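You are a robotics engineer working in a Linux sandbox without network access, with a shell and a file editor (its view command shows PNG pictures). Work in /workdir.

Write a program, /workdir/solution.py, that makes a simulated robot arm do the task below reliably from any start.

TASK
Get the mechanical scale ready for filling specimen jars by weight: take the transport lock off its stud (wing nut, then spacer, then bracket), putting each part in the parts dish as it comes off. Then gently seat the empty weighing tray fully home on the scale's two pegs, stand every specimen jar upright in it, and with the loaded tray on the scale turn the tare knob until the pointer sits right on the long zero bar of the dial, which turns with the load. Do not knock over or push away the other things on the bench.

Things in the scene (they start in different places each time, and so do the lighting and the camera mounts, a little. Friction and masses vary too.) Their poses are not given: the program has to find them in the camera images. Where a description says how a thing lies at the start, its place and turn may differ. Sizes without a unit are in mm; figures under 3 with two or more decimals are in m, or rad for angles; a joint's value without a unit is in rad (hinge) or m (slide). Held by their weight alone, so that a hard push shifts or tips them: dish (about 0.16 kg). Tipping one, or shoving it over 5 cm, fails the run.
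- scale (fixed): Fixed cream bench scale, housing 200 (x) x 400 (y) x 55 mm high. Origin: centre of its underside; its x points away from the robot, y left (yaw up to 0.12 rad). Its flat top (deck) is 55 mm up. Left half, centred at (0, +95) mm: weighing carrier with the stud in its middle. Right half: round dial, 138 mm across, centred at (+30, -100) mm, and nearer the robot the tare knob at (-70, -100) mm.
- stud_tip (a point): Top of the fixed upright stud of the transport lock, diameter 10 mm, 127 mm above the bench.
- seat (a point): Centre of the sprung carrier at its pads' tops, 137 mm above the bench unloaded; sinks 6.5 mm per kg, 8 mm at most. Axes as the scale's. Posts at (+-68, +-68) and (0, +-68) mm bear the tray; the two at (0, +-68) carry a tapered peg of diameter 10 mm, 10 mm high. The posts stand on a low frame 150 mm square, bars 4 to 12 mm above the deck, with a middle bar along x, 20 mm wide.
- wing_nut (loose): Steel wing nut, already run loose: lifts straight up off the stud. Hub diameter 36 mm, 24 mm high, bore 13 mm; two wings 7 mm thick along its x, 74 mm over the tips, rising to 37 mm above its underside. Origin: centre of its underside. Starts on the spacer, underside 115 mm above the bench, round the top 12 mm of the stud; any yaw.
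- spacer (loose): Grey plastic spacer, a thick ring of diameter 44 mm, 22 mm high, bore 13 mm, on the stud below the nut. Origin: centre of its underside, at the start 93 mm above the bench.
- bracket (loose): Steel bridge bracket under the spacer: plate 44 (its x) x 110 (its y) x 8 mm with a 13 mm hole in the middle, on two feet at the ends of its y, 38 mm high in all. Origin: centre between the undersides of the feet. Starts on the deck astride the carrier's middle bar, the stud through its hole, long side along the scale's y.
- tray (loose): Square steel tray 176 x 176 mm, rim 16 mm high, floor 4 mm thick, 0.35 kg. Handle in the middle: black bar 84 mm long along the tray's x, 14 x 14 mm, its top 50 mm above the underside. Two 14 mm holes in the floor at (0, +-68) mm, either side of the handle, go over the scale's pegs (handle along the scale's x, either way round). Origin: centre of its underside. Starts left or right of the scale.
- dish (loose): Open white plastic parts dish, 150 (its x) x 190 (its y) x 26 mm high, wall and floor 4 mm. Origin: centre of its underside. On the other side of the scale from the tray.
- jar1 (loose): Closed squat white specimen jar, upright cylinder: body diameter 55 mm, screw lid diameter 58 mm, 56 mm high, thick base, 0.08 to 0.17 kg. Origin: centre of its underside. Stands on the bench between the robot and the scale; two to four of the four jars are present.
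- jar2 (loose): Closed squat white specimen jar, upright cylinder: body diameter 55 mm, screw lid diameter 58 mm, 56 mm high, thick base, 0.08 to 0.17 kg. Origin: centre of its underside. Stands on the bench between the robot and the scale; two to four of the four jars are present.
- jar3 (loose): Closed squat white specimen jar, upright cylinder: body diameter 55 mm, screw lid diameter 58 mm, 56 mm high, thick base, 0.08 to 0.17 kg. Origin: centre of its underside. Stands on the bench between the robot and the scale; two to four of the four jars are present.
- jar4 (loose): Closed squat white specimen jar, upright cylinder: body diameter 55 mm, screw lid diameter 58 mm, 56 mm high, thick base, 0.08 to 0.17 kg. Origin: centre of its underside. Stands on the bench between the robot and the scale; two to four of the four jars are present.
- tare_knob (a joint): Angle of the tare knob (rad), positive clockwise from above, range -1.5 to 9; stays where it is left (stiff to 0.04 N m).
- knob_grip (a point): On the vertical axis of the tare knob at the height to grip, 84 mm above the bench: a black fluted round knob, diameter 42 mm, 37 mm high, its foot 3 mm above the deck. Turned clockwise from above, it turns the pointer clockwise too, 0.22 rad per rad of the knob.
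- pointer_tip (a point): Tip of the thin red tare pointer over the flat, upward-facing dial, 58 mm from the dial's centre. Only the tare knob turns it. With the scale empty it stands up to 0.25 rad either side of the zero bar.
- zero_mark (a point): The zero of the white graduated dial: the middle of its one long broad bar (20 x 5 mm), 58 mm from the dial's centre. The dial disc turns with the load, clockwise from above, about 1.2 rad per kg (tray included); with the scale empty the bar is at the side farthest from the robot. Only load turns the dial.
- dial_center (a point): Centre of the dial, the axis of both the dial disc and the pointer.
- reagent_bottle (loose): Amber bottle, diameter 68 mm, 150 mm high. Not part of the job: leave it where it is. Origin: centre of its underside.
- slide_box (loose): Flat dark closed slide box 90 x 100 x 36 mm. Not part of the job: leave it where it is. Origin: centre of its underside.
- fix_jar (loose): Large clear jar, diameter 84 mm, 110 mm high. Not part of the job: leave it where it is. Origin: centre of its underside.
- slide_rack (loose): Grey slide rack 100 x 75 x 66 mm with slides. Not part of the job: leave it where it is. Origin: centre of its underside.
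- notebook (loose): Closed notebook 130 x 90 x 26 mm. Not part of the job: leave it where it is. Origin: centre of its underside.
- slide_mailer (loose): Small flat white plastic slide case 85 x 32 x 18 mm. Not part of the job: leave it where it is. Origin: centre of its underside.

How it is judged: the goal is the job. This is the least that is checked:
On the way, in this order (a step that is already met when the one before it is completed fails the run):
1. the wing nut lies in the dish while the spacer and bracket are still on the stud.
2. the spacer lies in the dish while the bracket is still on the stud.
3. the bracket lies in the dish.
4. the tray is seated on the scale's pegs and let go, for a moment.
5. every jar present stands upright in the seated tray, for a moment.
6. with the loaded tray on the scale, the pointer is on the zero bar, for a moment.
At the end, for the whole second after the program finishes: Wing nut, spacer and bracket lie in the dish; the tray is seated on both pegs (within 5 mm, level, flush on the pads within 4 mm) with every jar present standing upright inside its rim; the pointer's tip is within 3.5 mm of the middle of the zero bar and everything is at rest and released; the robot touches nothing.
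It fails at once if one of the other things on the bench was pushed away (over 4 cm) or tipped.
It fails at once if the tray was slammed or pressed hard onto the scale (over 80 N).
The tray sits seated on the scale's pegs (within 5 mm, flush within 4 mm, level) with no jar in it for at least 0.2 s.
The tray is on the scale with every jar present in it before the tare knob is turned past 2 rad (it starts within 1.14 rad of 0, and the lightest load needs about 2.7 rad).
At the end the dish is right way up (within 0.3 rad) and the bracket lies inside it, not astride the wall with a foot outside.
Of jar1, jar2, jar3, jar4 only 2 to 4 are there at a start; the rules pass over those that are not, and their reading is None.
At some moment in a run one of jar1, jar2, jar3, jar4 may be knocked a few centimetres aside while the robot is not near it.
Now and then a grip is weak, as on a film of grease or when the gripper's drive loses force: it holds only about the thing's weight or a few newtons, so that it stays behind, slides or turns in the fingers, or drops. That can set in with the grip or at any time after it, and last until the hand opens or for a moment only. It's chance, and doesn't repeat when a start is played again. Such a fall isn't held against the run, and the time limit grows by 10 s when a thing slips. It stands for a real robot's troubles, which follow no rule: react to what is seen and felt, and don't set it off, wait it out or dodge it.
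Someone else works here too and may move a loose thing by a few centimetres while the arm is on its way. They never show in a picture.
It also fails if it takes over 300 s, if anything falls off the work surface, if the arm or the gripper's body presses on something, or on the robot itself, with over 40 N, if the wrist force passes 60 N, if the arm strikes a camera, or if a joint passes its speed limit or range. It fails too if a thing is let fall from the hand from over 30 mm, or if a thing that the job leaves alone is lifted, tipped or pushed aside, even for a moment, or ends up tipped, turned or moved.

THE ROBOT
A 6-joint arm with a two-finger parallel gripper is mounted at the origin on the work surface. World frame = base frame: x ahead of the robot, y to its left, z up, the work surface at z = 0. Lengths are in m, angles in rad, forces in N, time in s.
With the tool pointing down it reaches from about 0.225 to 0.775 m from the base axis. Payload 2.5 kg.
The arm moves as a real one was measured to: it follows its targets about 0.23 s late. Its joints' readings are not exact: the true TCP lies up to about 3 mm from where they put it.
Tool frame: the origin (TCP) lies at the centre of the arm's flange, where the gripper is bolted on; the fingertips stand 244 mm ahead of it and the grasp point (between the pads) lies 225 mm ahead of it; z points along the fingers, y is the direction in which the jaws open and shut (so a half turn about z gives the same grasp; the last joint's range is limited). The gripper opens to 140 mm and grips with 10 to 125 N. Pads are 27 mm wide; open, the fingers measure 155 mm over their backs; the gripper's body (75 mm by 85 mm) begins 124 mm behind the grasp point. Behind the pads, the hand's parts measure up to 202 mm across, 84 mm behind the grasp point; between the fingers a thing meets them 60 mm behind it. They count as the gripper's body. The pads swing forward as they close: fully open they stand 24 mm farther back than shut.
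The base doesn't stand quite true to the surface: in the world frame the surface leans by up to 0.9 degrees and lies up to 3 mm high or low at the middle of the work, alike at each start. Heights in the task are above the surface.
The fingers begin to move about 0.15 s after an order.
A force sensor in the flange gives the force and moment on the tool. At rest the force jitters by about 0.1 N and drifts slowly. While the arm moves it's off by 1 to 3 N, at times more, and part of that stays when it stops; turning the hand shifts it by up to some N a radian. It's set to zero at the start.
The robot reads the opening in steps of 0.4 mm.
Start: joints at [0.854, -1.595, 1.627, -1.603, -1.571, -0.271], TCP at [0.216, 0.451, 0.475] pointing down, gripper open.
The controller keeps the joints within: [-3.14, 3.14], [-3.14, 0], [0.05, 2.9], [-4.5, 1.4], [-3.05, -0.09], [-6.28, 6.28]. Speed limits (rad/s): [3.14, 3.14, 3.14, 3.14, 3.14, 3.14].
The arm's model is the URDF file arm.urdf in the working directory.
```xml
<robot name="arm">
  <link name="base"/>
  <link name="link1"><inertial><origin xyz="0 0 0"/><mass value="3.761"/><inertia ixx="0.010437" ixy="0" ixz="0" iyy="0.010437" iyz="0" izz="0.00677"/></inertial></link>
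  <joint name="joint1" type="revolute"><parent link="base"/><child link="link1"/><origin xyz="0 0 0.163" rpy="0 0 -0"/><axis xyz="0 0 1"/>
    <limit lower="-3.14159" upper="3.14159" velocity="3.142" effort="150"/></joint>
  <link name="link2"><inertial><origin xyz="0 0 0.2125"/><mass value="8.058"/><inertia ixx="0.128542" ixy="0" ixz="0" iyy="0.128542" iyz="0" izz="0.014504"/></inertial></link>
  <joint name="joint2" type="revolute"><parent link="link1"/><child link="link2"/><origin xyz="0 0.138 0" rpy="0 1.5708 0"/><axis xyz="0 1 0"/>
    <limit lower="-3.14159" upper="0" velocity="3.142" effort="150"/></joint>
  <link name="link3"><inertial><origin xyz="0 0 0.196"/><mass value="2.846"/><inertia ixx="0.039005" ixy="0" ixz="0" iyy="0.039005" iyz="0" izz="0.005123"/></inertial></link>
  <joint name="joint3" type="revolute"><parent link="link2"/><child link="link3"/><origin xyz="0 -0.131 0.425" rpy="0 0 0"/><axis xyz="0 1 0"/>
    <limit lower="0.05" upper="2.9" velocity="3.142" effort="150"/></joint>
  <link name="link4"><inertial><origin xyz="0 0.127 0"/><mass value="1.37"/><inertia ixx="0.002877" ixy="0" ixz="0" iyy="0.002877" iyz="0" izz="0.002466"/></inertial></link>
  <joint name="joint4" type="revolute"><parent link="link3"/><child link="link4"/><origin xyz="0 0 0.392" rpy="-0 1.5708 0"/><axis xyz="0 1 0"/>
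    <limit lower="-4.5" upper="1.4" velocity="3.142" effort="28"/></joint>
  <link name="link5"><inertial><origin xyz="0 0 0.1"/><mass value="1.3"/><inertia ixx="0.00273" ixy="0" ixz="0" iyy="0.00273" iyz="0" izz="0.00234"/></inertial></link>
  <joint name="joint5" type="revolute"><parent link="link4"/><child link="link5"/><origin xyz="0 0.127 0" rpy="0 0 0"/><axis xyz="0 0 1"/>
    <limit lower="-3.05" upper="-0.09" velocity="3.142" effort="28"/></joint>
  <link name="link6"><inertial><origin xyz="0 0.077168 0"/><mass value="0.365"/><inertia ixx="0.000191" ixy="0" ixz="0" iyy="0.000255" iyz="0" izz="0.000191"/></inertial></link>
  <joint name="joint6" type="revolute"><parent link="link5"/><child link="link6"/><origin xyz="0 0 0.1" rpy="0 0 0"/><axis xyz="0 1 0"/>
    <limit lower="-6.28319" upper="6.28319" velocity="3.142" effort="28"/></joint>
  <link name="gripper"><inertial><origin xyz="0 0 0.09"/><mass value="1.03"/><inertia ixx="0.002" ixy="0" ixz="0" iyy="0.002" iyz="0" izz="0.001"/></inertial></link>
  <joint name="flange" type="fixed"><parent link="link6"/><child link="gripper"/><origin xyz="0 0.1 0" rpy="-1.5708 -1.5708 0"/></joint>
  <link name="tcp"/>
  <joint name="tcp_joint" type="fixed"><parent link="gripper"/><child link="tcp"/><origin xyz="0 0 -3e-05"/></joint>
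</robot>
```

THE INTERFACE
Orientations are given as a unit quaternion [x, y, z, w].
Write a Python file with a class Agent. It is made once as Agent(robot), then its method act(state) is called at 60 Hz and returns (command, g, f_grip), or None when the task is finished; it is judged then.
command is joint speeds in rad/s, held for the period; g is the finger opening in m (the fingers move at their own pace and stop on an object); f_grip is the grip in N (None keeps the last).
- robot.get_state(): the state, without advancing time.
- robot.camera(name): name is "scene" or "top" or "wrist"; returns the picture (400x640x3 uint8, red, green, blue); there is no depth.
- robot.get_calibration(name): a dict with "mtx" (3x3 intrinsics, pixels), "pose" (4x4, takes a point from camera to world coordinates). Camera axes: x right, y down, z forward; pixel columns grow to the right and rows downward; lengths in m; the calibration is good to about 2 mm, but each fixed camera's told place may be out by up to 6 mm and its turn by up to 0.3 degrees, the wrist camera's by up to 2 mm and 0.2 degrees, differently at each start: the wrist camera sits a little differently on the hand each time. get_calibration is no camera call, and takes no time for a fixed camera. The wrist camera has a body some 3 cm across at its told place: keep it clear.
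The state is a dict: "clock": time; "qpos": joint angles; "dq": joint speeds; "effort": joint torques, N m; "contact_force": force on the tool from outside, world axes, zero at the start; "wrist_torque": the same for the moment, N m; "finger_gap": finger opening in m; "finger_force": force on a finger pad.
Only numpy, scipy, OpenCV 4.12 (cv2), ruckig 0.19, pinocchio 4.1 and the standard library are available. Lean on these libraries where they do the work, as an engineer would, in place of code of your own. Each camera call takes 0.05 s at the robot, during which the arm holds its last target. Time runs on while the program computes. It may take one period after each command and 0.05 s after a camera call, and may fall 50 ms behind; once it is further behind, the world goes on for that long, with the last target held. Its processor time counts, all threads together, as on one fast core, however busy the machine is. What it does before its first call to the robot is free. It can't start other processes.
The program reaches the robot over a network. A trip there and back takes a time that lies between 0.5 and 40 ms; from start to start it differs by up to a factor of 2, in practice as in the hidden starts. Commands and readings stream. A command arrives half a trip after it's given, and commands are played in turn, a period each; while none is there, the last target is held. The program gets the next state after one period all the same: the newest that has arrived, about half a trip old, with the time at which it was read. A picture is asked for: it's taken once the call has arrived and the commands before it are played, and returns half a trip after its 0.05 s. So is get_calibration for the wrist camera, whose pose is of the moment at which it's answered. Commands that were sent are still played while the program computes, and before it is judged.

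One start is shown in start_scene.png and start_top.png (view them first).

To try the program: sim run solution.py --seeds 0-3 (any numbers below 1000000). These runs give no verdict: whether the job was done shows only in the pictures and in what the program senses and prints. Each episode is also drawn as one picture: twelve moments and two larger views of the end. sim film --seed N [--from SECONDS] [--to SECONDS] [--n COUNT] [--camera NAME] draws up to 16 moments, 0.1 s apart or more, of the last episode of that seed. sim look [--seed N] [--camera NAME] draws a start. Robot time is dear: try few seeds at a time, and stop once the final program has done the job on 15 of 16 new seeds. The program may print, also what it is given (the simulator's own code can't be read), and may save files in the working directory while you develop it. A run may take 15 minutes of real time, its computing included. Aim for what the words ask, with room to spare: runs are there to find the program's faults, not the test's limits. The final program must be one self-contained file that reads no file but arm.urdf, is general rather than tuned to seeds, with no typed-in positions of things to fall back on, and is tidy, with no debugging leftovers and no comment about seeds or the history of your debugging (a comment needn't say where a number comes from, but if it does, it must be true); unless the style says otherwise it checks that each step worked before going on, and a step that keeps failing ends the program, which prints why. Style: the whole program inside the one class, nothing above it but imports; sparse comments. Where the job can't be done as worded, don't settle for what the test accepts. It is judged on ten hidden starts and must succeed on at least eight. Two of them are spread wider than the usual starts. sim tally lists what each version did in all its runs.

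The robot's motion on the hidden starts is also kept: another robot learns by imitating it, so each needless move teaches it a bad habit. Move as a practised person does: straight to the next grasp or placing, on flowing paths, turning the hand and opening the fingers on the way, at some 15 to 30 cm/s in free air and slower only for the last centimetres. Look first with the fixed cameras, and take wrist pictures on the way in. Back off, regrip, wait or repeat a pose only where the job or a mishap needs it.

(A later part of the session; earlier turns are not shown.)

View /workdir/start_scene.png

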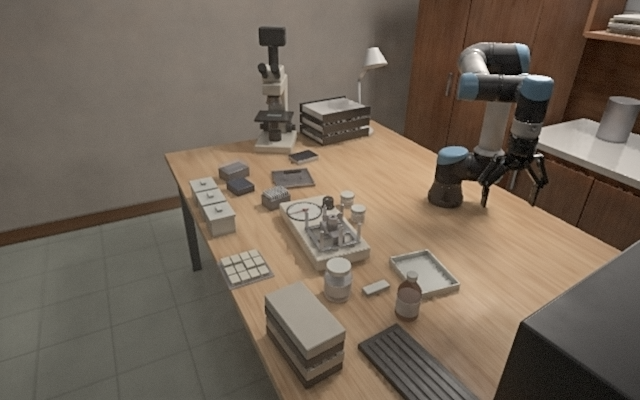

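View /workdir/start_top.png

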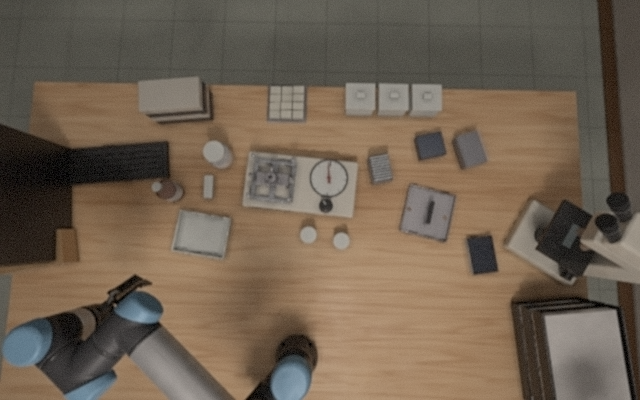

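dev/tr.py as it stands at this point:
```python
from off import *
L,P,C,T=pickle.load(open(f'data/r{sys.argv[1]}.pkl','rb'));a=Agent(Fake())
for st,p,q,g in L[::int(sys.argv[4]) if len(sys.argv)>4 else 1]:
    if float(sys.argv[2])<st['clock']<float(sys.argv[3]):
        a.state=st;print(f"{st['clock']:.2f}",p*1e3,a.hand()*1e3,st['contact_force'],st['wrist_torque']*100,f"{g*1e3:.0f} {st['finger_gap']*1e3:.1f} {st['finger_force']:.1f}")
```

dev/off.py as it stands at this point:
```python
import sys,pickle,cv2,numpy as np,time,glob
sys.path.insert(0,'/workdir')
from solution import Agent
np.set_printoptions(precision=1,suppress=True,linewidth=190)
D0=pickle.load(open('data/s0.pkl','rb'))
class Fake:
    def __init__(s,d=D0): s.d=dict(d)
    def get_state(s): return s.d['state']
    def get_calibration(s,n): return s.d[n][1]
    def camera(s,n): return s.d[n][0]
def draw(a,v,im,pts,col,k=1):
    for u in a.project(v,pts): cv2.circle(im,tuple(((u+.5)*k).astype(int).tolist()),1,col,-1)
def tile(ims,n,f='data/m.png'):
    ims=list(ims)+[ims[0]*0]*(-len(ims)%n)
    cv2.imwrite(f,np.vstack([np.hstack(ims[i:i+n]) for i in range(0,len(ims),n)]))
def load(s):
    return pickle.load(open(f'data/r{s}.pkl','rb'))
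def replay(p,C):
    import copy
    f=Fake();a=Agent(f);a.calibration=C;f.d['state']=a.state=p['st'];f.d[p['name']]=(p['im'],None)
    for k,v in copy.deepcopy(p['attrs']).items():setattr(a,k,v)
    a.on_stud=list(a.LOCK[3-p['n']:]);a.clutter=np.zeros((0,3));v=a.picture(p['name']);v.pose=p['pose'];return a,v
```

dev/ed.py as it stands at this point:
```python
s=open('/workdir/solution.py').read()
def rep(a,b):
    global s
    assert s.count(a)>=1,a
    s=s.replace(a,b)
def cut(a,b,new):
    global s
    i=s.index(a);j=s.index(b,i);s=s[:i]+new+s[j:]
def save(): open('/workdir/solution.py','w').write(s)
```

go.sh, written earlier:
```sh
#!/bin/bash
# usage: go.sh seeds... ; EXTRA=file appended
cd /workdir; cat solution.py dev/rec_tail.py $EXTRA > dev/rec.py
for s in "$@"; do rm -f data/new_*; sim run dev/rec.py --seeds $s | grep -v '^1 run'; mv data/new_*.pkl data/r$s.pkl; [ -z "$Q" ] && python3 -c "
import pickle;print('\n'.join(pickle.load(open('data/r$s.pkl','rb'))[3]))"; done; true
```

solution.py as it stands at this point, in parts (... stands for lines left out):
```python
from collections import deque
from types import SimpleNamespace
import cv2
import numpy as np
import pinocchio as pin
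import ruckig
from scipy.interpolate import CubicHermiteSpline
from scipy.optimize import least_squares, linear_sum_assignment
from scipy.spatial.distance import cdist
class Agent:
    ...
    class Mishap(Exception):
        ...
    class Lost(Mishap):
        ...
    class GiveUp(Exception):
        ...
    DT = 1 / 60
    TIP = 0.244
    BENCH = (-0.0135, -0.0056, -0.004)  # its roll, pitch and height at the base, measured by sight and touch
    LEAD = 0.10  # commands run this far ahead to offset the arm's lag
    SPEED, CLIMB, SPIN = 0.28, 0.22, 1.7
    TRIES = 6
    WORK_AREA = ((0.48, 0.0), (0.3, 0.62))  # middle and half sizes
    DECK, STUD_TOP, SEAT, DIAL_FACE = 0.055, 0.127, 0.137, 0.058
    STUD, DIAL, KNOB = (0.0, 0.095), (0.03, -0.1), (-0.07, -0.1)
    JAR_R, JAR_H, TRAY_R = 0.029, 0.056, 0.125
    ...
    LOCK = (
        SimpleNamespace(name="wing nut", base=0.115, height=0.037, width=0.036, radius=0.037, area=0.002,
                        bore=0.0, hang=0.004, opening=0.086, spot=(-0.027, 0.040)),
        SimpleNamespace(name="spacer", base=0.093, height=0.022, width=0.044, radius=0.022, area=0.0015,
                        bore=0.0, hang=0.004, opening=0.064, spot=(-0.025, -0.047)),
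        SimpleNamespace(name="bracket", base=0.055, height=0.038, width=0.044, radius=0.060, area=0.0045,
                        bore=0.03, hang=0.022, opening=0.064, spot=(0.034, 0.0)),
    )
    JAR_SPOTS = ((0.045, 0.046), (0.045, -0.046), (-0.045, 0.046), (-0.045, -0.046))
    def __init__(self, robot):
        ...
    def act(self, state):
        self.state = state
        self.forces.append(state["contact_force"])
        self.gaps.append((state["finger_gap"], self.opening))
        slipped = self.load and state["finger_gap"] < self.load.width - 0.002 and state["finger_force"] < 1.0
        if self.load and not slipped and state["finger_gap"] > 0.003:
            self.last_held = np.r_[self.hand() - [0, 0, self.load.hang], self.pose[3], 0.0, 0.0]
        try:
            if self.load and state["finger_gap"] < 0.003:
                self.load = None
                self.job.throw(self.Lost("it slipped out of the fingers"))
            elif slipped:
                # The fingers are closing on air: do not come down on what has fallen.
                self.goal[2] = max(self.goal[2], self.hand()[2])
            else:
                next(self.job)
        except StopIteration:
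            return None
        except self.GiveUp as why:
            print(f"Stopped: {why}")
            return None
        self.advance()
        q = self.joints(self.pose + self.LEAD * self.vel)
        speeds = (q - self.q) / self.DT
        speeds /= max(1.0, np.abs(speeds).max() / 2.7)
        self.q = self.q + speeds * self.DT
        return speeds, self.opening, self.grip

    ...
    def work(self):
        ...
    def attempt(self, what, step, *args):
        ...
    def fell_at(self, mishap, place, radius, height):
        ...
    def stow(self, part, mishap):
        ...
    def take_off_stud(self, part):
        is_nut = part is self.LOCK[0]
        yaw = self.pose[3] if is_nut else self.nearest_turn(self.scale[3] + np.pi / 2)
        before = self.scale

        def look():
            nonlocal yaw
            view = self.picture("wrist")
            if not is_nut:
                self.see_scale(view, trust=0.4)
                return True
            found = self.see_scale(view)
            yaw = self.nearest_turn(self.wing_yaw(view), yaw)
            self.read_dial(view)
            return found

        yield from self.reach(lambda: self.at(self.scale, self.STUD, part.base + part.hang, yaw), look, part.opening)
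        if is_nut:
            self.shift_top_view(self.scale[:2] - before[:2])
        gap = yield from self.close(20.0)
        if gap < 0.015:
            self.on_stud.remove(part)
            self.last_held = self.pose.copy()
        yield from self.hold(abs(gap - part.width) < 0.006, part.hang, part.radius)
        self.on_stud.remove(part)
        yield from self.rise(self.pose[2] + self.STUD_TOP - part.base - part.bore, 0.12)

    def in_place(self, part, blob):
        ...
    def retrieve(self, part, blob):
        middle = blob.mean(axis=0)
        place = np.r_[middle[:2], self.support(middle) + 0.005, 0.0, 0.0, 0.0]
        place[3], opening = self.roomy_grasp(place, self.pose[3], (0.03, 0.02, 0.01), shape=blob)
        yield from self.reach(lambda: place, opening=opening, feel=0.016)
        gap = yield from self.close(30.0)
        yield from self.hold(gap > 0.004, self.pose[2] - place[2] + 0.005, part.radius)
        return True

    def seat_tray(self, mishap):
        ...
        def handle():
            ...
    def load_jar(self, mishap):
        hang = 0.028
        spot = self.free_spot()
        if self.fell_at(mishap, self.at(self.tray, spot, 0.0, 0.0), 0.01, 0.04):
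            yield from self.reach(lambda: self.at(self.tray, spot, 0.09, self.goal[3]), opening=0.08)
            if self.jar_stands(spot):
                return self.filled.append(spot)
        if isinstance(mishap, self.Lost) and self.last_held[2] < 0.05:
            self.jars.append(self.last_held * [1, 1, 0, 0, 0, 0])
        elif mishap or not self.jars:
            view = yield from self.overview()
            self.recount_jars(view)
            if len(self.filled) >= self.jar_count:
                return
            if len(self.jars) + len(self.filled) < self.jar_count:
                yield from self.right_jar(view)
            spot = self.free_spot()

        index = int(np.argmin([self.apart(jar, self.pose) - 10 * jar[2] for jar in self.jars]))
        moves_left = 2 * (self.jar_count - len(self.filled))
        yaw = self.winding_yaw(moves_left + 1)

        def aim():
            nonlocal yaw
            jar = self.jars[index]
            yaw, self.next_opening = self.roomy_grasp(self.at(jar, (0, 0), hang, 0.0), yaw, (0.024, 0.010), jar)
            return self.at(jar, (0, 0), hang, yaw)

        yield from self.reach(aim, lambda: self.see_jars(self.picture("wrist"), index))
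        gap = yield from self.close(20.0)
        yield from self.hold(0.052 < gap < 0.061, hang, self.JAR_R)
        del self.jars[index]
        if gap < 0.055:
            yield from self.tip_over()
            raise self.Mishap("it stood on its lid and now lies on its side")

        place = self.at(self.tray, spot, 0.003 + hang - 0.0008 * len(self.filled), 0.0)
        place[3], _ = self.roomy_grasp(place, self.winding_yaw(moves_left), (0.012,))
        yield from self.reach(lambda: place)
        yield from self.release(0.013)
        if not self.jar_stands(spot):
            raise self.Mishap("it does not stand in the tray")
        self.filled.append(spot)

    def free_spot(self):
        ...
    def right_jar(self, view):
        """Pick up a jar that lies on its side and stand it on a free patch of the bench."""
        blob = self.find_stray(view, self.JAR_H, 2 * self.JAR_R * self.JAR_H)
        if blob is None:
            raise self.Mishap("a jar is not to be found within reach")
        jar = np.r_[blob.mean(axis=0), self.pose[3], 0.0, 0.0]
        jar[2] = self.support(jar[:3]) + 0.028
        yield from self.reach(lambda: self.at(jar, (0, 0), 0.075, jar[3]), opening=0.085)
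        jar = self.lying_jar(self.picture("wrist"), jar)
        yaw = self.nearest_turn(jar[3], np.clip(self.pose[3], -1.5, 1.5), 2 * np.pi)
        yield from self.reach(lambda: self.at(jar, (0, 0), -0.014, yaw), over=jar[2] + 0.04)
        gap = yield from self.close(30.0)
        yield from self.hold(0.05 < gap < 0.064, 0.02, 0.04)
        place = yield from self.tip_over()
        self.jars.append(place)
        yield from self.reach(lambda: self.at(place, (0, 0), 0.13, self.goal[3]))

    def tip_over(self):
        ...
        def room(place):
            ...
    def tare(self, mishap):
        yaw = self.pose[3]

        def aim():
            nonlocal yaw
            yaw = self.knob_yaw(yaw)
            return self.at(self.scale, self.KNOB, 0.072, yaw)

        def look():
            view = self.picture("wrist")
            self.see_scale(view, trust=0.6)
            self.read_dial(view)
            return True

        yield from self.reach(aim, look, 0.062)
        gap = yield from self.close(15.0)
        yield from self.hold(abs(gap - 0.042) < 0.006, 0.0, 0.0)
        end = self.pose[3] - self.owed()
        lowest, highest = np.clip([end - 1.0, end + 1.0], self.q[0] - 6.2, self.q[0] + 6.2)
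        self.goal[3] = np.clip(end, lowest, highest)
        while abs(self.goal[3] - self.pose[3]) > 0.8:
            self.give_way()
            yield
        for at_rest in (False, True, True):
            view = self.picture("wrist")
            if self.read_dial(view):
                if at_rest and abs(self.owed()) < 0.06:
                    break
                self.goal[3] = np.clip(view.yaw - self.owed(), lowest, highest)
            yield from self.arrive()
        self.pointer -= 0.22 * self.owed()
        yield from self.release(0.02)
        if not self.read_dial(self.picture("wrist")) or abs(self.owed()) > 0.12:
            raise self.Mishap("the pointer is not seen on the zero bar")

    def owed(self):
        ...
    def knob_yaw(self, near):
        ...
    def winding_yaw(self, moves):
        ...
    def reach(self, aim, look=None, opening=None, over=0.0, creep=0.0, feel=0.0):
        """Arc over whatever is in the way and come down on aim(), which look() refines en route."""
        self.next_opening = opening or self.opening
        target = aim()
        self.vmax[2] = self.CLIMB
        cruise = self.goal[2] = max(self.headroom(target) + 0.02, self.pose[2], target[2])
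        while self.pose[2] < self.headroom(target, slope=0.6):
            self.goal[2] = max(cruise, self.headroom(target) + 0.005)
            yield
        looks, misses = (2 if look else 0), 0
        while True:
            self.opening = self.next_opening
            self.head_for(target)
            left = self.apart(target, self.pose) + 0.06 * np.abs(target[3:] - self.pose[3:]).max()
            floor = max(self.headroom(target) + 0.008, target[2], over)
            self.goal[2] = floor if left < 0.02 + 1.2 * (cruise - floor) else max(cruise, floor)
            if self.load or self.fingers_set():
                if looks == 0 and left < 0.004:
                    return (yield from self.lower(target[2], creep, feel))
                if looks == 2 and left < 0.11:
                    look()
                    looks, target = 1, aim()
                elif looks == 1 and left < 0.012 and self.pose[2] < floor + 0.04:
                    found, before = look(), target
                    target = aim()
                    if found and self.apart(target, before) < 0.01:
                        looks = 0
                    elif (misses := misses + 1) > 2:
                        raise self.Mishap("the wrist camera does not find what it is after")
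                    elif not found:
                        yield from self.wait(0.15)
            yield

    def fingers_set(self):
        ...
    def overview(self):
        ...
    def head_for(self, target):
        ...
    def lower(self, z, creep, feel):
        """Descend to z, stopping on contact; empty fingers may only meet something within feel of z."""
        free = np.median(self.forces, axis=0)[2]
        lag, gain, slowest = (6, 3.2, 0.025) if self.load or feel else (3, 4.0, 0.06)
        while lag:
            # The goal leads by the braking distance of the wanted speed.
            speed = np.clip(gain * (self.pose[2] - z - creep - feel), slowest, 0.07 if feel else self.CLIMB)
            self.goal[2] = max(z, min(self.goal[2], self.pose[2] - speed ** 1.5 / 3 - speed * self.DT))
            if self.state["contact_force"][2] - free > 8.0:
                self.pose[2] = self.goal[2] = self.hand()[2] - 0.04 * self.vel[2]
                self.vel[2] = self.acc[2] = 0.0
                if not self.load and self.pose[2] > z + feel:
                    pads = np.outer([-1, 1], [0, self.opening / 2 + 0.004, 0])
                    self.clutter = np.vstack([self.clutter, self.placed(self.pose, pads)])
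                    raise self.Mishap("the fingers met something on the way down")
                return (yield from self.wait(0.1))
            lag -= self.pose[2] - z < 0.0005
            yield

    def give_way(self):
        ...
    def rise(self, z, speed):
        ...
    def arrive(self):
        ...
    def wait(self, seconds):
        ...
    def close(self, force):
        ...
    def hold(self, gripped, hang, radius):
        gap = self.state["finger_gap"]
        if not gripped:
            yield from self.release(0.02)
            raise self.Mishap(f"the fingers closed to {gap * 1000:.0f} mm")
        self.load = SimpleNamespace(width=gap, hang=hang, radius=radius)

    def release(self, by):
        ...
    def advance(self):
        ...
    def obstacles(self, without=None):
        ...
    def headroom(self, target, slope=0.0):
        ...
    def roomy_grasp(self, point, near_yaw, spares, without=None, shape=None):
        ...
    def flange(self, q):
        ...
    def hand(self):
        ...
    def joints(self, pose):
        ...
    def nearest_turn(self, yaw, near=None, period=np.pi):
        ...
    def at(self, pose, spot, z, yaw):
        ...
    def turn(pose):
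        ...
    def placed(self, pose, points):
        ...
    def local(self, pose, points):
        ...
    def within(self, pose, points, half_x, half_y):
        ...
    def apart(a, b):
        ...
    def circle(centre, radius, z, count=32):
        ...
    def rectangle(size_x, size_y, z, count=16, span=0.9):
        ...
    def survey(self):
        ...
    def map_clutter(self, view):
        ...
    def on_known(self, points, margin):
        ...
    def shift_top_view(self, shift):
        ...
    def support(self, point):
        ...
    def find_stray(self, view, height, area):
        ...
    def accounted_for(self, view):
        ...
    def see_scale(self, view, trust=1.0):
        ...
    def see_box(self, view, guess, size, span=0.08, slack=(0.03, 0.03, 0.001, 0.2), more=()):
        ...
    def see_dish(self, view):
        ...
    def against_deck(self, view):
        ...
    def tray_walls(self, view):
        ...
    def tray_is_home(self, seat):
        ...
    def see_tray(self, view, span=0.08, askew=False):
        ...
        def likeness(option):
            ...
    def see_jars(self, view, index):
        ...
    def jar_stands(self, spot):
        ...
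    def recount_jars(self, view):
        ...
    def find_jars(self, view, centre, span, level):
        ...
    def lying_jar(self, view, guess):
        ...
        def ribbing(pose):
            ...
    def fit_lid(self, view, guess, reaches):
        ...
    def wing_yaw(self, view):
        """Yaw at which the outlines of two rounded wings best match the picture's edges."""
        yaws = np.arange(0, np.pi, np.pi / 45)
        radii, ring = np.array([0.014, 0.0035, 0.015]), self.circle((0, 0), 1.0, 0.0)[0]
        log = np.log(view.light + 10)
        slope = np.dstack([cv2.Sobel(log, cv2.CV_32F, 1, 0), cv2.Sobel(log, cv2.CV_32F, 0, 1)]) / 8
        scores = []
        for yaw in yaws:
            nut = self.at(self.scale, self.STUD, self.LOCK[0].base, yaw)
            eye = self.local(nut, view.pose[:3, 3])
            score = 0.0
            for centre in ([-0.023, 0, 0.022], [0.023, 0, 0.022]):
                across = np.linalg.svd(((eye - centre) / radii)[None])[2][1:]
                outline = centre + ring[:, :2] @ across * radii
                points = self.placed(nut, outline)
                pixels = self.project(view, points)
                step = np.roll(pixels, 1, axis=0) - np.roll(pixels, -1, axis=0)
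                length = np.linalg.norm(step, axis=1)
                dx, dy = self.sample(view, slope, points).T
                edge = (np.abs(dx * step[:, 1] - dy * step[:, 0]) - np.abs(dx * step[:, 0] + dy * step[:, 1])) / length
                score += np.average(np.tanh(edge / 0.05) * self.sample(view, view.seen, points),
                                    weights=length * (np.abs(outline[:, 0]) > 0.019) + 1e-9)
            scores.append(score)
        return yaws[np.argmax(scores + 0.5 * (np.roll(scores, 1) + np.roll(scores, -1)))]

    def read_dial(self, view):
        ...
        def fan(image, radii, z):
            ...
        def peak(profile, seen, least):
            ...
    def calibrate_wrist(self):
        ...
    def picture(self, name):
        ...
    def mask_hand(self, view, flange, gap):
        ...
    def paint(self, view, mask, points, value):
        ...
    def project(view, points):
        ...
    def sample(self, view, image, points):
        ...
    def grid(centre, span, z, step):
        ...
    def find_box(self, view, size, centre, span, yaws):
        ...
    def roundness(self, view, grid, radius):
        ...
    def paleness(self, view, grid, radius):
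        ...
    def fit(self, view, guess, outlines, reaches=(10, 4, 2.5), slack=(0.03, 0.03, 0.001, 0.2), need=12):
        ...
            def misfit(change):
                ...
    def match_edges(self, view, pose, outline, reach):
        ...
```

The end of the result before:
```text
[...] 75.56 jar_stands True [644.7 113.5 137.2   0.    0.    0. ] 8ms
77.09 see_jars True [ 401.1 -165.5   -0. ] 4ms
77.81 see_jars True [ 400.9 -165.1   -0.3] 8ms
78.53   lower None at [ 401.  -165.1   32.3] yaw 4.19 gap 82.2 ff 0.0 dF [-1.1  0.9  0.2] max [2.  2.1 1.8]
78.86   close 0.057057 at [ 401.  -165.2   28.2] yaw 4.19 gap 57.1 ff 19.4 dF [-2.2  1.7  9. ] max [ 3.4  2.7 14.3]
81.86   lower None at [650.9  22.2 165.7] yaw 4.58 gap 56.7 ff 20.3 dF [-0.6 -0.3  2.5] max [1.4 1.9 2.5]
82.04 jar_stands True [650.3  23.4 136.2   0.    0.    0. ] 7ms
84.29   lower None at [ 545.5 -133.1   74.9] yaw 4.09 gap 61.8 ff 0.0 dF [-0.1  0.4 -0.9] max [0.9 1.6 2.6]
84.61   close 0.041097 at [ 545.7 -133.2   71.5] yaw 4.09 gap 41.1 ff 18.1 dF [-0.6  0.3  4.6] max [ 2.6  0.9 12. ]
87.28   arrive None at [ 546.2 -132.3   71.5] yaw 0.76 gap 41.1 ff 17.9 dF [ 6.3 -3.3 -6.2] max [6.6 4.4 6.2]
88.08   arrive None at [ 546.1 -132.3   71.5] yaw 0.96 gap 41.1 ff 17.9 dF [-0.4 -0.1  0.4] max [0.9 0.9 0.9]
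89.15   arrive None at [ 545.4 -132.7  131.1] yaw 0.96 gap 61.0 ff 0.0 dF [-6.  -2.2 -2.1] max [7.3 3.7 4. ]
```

```bash
cd /workdir; python3 dev/tr.py 11 11.6 12.3 4; python3 -c "
import pickle;print('\n'.join(pickle.load(open('data/r11.pkl','rb'))[3][-14:]))"; cat > dev/t_w.py <<'E'
from off import *
rows=[[],[]]
for s in sys.argv[1:]:
  L,P,C,T=load(s)
  for k in (0,1):
    a,v=replay(P[2+k],C);a.see_scale(v);y=a.wing_yaw(v);nut=a.at(a.scale,a.STUD,.115,y);u=a.project(v,nut[:3]+[0,0,.02])
    o=cv2.convertScaleAbs(cv2.resize(cv2.getRectSubPix(P[2+k]['im'][...,::-1].copy(),(90,90),tuple(u)),None,fx=4,fy=4,interpolation=cv2.INTER_CUBIC),alpha=1.4)
    t=np.linspace(0,6.28,24)
    for sg in(1,-1):
        for w in a.project(v,a.placed(nut,np.c_[sg*(.023+.014*np.cos(t)),0*t,.022+.015*np.sin(t)])):cv2.circle(o,tuple(((w-u+45)*4).astype(int).tolist()),1,(0,255,0),-1)
    rows[k].append(o)
tile(rows[0]+rows[1],len(rows[0]))
E
python3 dev/t_w.py 3 4 6 7 11
```

View /workdir/data/m.png

```text
11.66 [ 605.    65.5   96.4 1621.8    0.     0. ] [605.2  65.5  96.8] [ 0.4 -0.1  4. ] [ 5.5 23.  -0.5] 0 41.9 20.7
11.72 [ 605.    65.5   97.8 1621.8    0.     0. ] [605.2  65.5  96.8] [0.7 0.  4.2] [ 5.2 22.3 -1.9] 0 41.9 20.7
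11.79 [ 605.    65.5  102.9 1621.8    0.     0. ] [605.   65.5  97. ] [ 1.6 -0.3 -0.5] [ 3.3  1.1 -1.4] 0 41.9 20.3
11.86 [ 605.    65.5  110.5 1621.8    0.     0. ] [604.8  65.5  99. ] [ 0.4  0.4 -1. ] [ 2.8  1.9 -1.4] 0 42.7 3.9
11.93 [ 605.    65.5  118.5 1621.8    0.     0. ] [604.8  65.5 103.9] [ 0.4  0.3 -0.9] [ 2.5  5.5 -1.3] 0 42.7 1.0
11.99 [ 605.    65.5  126.5 1621.8    0.     0. ] [605.   65.5 110.6] [ 1.1  1.4 -0.1] [ 1.8  4.4 -0.5] 0 42.7 0.7
12.06 [ 605.    65.5  134.5 1621.8    0.     0. ] [605.1  65.5 118. ] [0.6 0.3 0.3] [ 1.3  1.1 -1.3] 0 38.7 0.0
12.12 [ 605.    65.5  144.  1621.8    0.     0. ] [605.2  65.4 125.7] [2.  0.3 1. ] [ 2.8  2.1 -1.2] 0 14.8 0.0
12.19 [ 605.    65.5  156.  1621.8    0.     0. ] [605.2  65.5 134. ] [ 1.6  0.2 -1. ] [ 2.5  1.7 -1.5] 64 0.4 0.0
12.26 [ 605.    65.5  168.3 1621.8    0.     0. ] [605.3  65.4 143.8] [ 1.1 -0.5 -0.3] [ 2.1  1.4 -1. ] 64 0.0 0.0
82.04 jar_stands True [650.3  23.4 136.2   0.    0.    0. ] 7ms
82.97 see_scale True [610.4 -29.4  -0.5  56.8   0.    0. ] yaw 4.33 3ms
82.97 read_dial False 0.013 0.000 4ms
83.59 see_scale True [609.2 -28.9  -0.9  62.    0.    0. ] yaw 4.09 4ms
83.59 read_dial False 0.013 0.000 4ms
84.29   lower None at [ 545.5 -133.1   74.9] yaw 4.09 gap 61.8 ff 0.0 dF [-0.1  0.4 -0.9] max [0.9 1.6 2.6]
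84.61   close 0.041097 at [ 545.7 -133.2   71.5] yaw 4.09 gap 41.1 ff 18.1 dF [-0.6  0.3  4.6] max [ 2.6  0.9 12. ]
86.34 read_dial False -0.533 0.000 7ms
87.28   arrive None at [ 546.2 -132.3   71.5] yaw 0.76 gap 41.1 ff 17.9 dF [ 6.3 -3.3 -6.2] max [6.6 4.4 6.2]
87.28 read_dial True -0.709 -0.666 4ms
88.08   arrive None at [ 546.1 -132.3   71.5] yaw 0.96 gap 41.1 ff 17.9 dF [-0.4 -0.1  0.4] max [0.9 0.9 0.9]
88.08 read_dial True -0.669 -0.666 4ms
88.32 read_dial True -0.666 -0.666 8ms
89.15   arrive None at [ 545.4 -132.7  131.1] yaw 0.96 gap 61.0 ff 0.0 dF [-6.  -2.2 -2.1] max [7.3 3.7 4. ]
```

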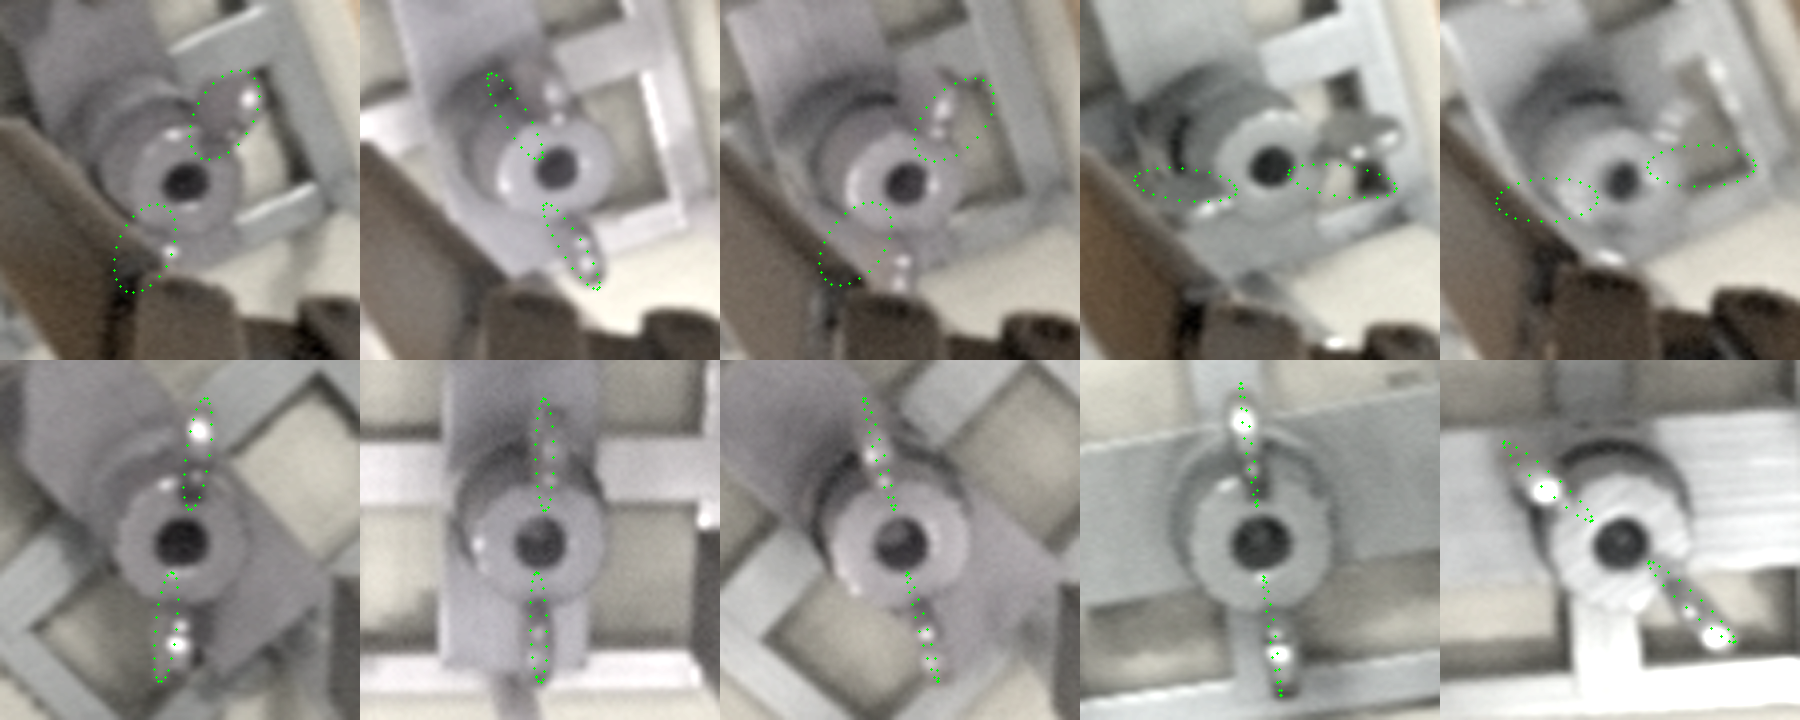

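```bash
cd /workdir/dev; python3 - <<'E'
from ed import *
rep("Yaw at which the outlines of two rounded wings best match the picture's edges.","Yaw at which two rounded wings best explain the picture's edges and glints.")
rep('''        scores = []
        for yaw in yaws:
            nut''','''        xx, yy, xy = (cv2.Sobel(log, cv2.CV_32F, *order, ksize=5) / 64 for order in ((2, 0), (0, 2), (1, 1)))
        glint = np.maximum(-(xx + yy) / 2 - cv2.magnitude((xx - yy) / 2, xy), 0) * view.seen
        crest = ring[2:15, [0, 2, 1]] * radii
        scores = []
        for yaw in yaws:
            nut''')
rep('''> 0.019) + 1e-9)
''','''> 0.019) + 1e-9)
                score += 0.6 * np.tanh(self.sample(view, glint, self.placed(nut, centre + crest)).max() / 0.025)
''')
cut("        while abs(self.goal[3] - self.pose[3]) > 0.8","        self.pointer -= 0.22",'''
        def correct():
            view = self.picture("wrist")
            if seen := self.read_dial(view):
                self.goal[3] = np.clip(view.yaw - self.owed(), lowest, highest)
            return seen

        for still_to_turn in (0.8, 0.3):
            while abs(self.goal[3] - self.pose[3]) > still_to_turn:
                self.give_way()
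                yield
            if correct():
                break
        for _ in range(3):
            yield from self.arrive()
            if not correct() or abs(self.owed()) < 0.06:
                break
        self.goal[3] = self.pose[3]
''')
rep("gap = yield from self.close(20.0)\n        if gap < 0.015","gap = yield from self.close(15.0)\n        if gap < 0.015")
rep("gap = yield from self.close(30.0)\n        yield from self.hold(gap > 0.004, self.pose[2] - place[2] + 0.005, part.radius)\n        return True\n","gap = yield from self.close(20.0)\n        yield from self.hold(gap > 0.004, self.pose[2] - place[2] + 0.005, part.radius)\n        self.load.unsure = True\n")
rep("hang=hang, radius=radius)","hang=hang, radius=radius, unsure=False)")
rep('''self.pose[3], 0.0, 0.0]
        try:''','''self.pose[3], 0.0, 0.0]
            self.load.unsure |= state["finger_force"] < 0.5 * self.grip
        try:''')
rep("        free = np.median(self.forces","        if self.load and self.load.unsure:\n            feel = 0.016\n        free = np.median(self.forces")
rep("looks == 2 and left < 0.11","looks == 2 and left < 0.12");rep("/ 2.7)","/ 2.5)")
save()
E
cd ..; python3 dev/t_w.py 3 4 6 7 11;  Q=1 dev/go.sh 10 49 21 8
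cat > dev/sum.py <<'E'
import pickle,sys,re
for s in sys.argv[1:]:
    print('--',s)
    for l in pickle.load(open(f'/workdir/data/r{s}.pkl','rb'))[3]:
        m=re.search(r'max \[(.*)\]',l);big=m and max(map(float,m[1].split()))>(22 if 'close' in l or 'arrive' in l else 5.5)
        if big or re.search('False|wing_yaw|is_home|calibrate|read_dial True',l):print(l)
E
python3 dev/sum.py 10 49 21 8
```

View /workdir/data/m.png

```text
seed 10: ran (65.2 s, 0.39 s of it while the program computed)
  peaks (forces smoothed over 0.04 s; joint_speed as a share of its limit): {'wrist_N': 12.92, 'joint_speed': 0.54}; upsets: ['jar2 knocked at 17.9 s']
  printed:
    Mishap while taring: the pointer is not seen on the zero bar
    Done: lock in the dish, tray seated and loaded, pointer on zero.
seed 10 drawn, picture: /workdir/pics/film_15_10.png
seed 49: ran (34.35 s, 0.31 s of it while the program computed)
  peaks (forces smoothed over 0.04 s; joint_speed as a share of its limit): {'wrist_N': 8.08, 'joint_speed': 0.31}; upsets: ['dish was moved 26 mm at 5.4 s']
  printed:
    Mishap while seating the tray: it is not fully home on the pegs
    Mishap while seating the tray: the wrist camera does not find what it is after
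    Mishap while seating the tray: the wrist camera does not find what it is after
    Mishap while seating the tray: the wrist camera does not find what it is after
    Mishap while seating the tray: the wrist camera does not find what it is after
    Mishap while seating the tray: the wrist camera does not find what it is after
    Stopped: seating the tray failed 6 times
seed 49 drawn, picture: /workdir/pics/film_16_49.png
seed 21: ran (66.97 s, 0.38 s of it while the program computed)
  peaks (forces smoothed over 0.04 s; joint_speed as a share of its limit): {'wrist_N': 31.06, 'joint_speed': 0.54}; upsets: ['jar1 knocked at 44.6 s']
  printed:
    Done: lock in the dish, tray seated and loaded, pointer on zero.
seed 21 drawn, picture: /workdir/pics/film_17_21.png
seed 8: ran (64.2 s, 0.38 s of it while the program computed)
  peaks (forces smoothed over 0.04 s; joint_speed as a share of its limit): {'wrist_N': 9.13, 'joint_speed': 0.54}; upsets: ['dish was moved 16 mm at 6.1 s', 'jar4 knocked at 17.2 s']
  printed:
    Done: lock in the dish, tray seated and loaded, pointer on zero.
seed 8 drawn, picture: /workdir/pics/film_18_8.png
-- 10
0.00 calibrate_wrist [ 82.3 -18.7  19.1] 14ms
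2.20 see_scale False [644.4 -18.9   0.1 -88.1   0.    0. ] yaw 1.13 4ms
2.20 wing_yaw 0.6981317007977318 16ms
2.20 read_dial False 0.000 0.000 0ms
2.83 wing_yaw 0.9773843811168246 12ms
2.83 read_dial False 0.000 0.000 4ms
6.73 see_dish False [ 416.3 -469.     0.  -109.7    0.     0. ] 12ms
33.28 tray_is_home True [652.2  77.  131.2 -83.5   0.    0. ] 12ms
34.18 see_jars False [477.    0.9   0. ] [ 413.4 -285.4    0. ] [427.6  69.   -0.1] 7ms
41.33 see_jars False [ 413.4 -285.4    0. ] [426.9  69.2  -0. ] 7ms
48.15 see_jars False [ 413.4 -285.4    0. ] 4ms
54.46 see_scale False [644.8 -17.3  -0.8 -75.7   0.    0. ] yaw 2.21 3ms
54.46 read_dial False 0.000 0.000 3ms
55.12 read_dial False 0.000 0.000 4ms
58.29 read_dial True -0.479 -0.874 3ms
59.72 read_dial False -0.479 -0.874 4ms
59.95 read_dial False -0.874 -0.874 5ms
60.33 read_dial False -0.874 -0.874 4ms
61.01 read_dial True -0.878 -0.874 0ms
62.14 read_dial True -0.882 -0.874 4ms
62.71 read_dial True -0.874 -0.874 7ms
62.94 read_dial True -0.877 -0.874 7ms
-- 49
0.00 calibrate_wrist [ 80.6 -20.7  20.1] 14ms
2.02 wing_yaw 1.3962634015954636 16ms
2.02 read_dial False 0.000 0.000 0ms
2.53 wing_yaw 1.3962634015954636 18ms
2.53 read_dial False 0.000 0.000 4ms
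9.35 see_scale False [623.6   6.1   0.1  44.6   0.    0. ] yaw 1.55 0ms
9.81 see_scale False [623.6   6.1   0.1  44.6   0.    0. ] yaw 1.61 0ms
15.84 see_scale False [623.6   6.1   0.1  44.6   0.    0. ] yaw 1.53 0ms
16.27 see_scale False [623.6   6.1   0.1  44.6   0.    0. ] yaw 1.61 0ms
23.82 see_tray False [ 355.1 -310.1    0.   782.3    0.     0. ] 16ms
29.22   lower None at [618.7 101.  157.7] yaw 0.04 gap 12.0 ff 50.8 dF [-5.   0.5  5.6] max [5.  2.  5.6]
29.40 tray_is_home False None 13ms
30.00 see_tray False [619.4 101.  139.8  44.6   0.    0. ] 36ms
30.07 see_tray False [619.4 101.  139.8  44.6   0.    0. ] 32ms
30.29 see_tray False [619.4 101.  139.8  44.6   0.    0. ] 36ms
30.51 see_tray False [619.4 101.  139.8  44.6   0.    0. ] 32ms
30.51 see_tray False [619.4 101.  139.8  44.6   0.    0. ] 36ms
30.62 see_tray False [619.4 101.  139.8  44.6   0.    0. ] 32ms
30.84 see_tray False [619.4 101.  139.8  44.6   0.    0. ] 36ms
31.07 see_tray False [619.4 101.  139.8  44.6   0.    0. ] 32ms
31.07 see_tray False [619.4 101.  139.8  44.6   0.    0. ] 35ms
31.18 see_tray False [619.4 101.  139.8  44.6   0.    0. ] 34ms
31.40 see_tray False [619.4 101.  139.8  44.6   0.    0. ] 32ms
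31.62 see_tray False [619.4 101.  139.8  44.6   0.    0. ] 35ms
31.62 see_tray False [619.4 101.  139.8  44.6   0.    0. ] 34ms
31.74 see_tray False [619.4 101.  139.8  44.6   0.    0. ] 36ms
31.96 see_tray False [619.4 101.  139.8  44.6   0.    0. ] 35ms
32.17 see_tray False [619.4 101.  139.8  44.6   0.    0. ] 36ms
32.17 see_tray False [619.4 101.  139.8  44.6   0.    0. ] 40ms
32.29 see_tray False [619.4 101.  139.8  44.6   0.    0. ] 38ms
32.52 see_tray False [619.4 101.  139.8  44.6   0.    0. ] 32ms
32.73 see_tray False [619.4 101.  139.8  44.6   0.    0. ] 35ms
-- 21
0.00 calibrate_wrist [ 80.7 -20.2  20.3] 12ms
2.12 see_scale False [643.4  12.1   0.3 -99.5   0.    0. ] yaw 1.13 0ms
2.12 wing_yaw 0.6981317007977318 20ms
2.12 read_dial False 0.000 0.000 0ms
2.76 wing_yaw 1.0471975511965976 12ms
2.76 read_dial False 0.000 0.000 0ms
6.54 see_dish False [ 343.9 -336.3    0.2  -30.4    0.     0. ] 12ms
16.88   lower None at [ 321.6 -385.6   11.3] yaw 1.55 gap 41.5 ff 24.8 dF [-3.6  6.6 31.5] max [ 4.2  8.1 36.3]
33.83 tray_is_home True [647.8 101.1 131.6 -88.    0.    0. ] 13ms
59.48 read_dial True -0.099 -1.033 4ms
60.27 read_dial False -0.099 -1.033 4ms
63.58 read_dial True -0.825 -1.037 4ms
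64.49 read_dial True -1.039 -1.037 4ms
64.72 read_dial True -1.042 -1.037 4ms
-- 8
0.00 calibrate_wrist [ 81.7 -19.6  20.3] 15ms
1.98 wing_yaw 0.9773843811168246 20ms
1.98 read_dial False 0.000 0.000 4ms
2.47 wing_yaw 1.0471975511965976 16ms
2.47 read_dial False 0.000 0.000 0ms
5.82 see_dish False [ 432.3 -336.4    0.2  -71.2    0.     0. ] 12ms
31.43 tray_is_home True [612.3 124.  132.1  76.1   0.    0. ] 12ms
32.37 see_jars False [455.6 -21.    0. ] [ 409.5 -106.2   -0. ] [403.4 153.3  -0.2] [521.1 296.8   0. ] 8ms
37.02   lower None at [653.7 173.3 167. ] yaw -1.30 gap 56.7 ff 25.3 dF [-1.2 -0.1  7.8] max [2.6 1.3 7.8]
44.63 see_jars False [461.   55.4  -0.1] [ 409.5 -106.2   -0. ] 4ms
56.29 read_dial True 0.075 -1.010 4ms
57.09 read_dial True 0.065 -1.010 4ms
60.76 read_dial True -0.782 -1.016 4ms
61.73 read_dial True -1.010 -1.016 4ms
61.96 read_dial True -1.009 -1.016 4ms
```

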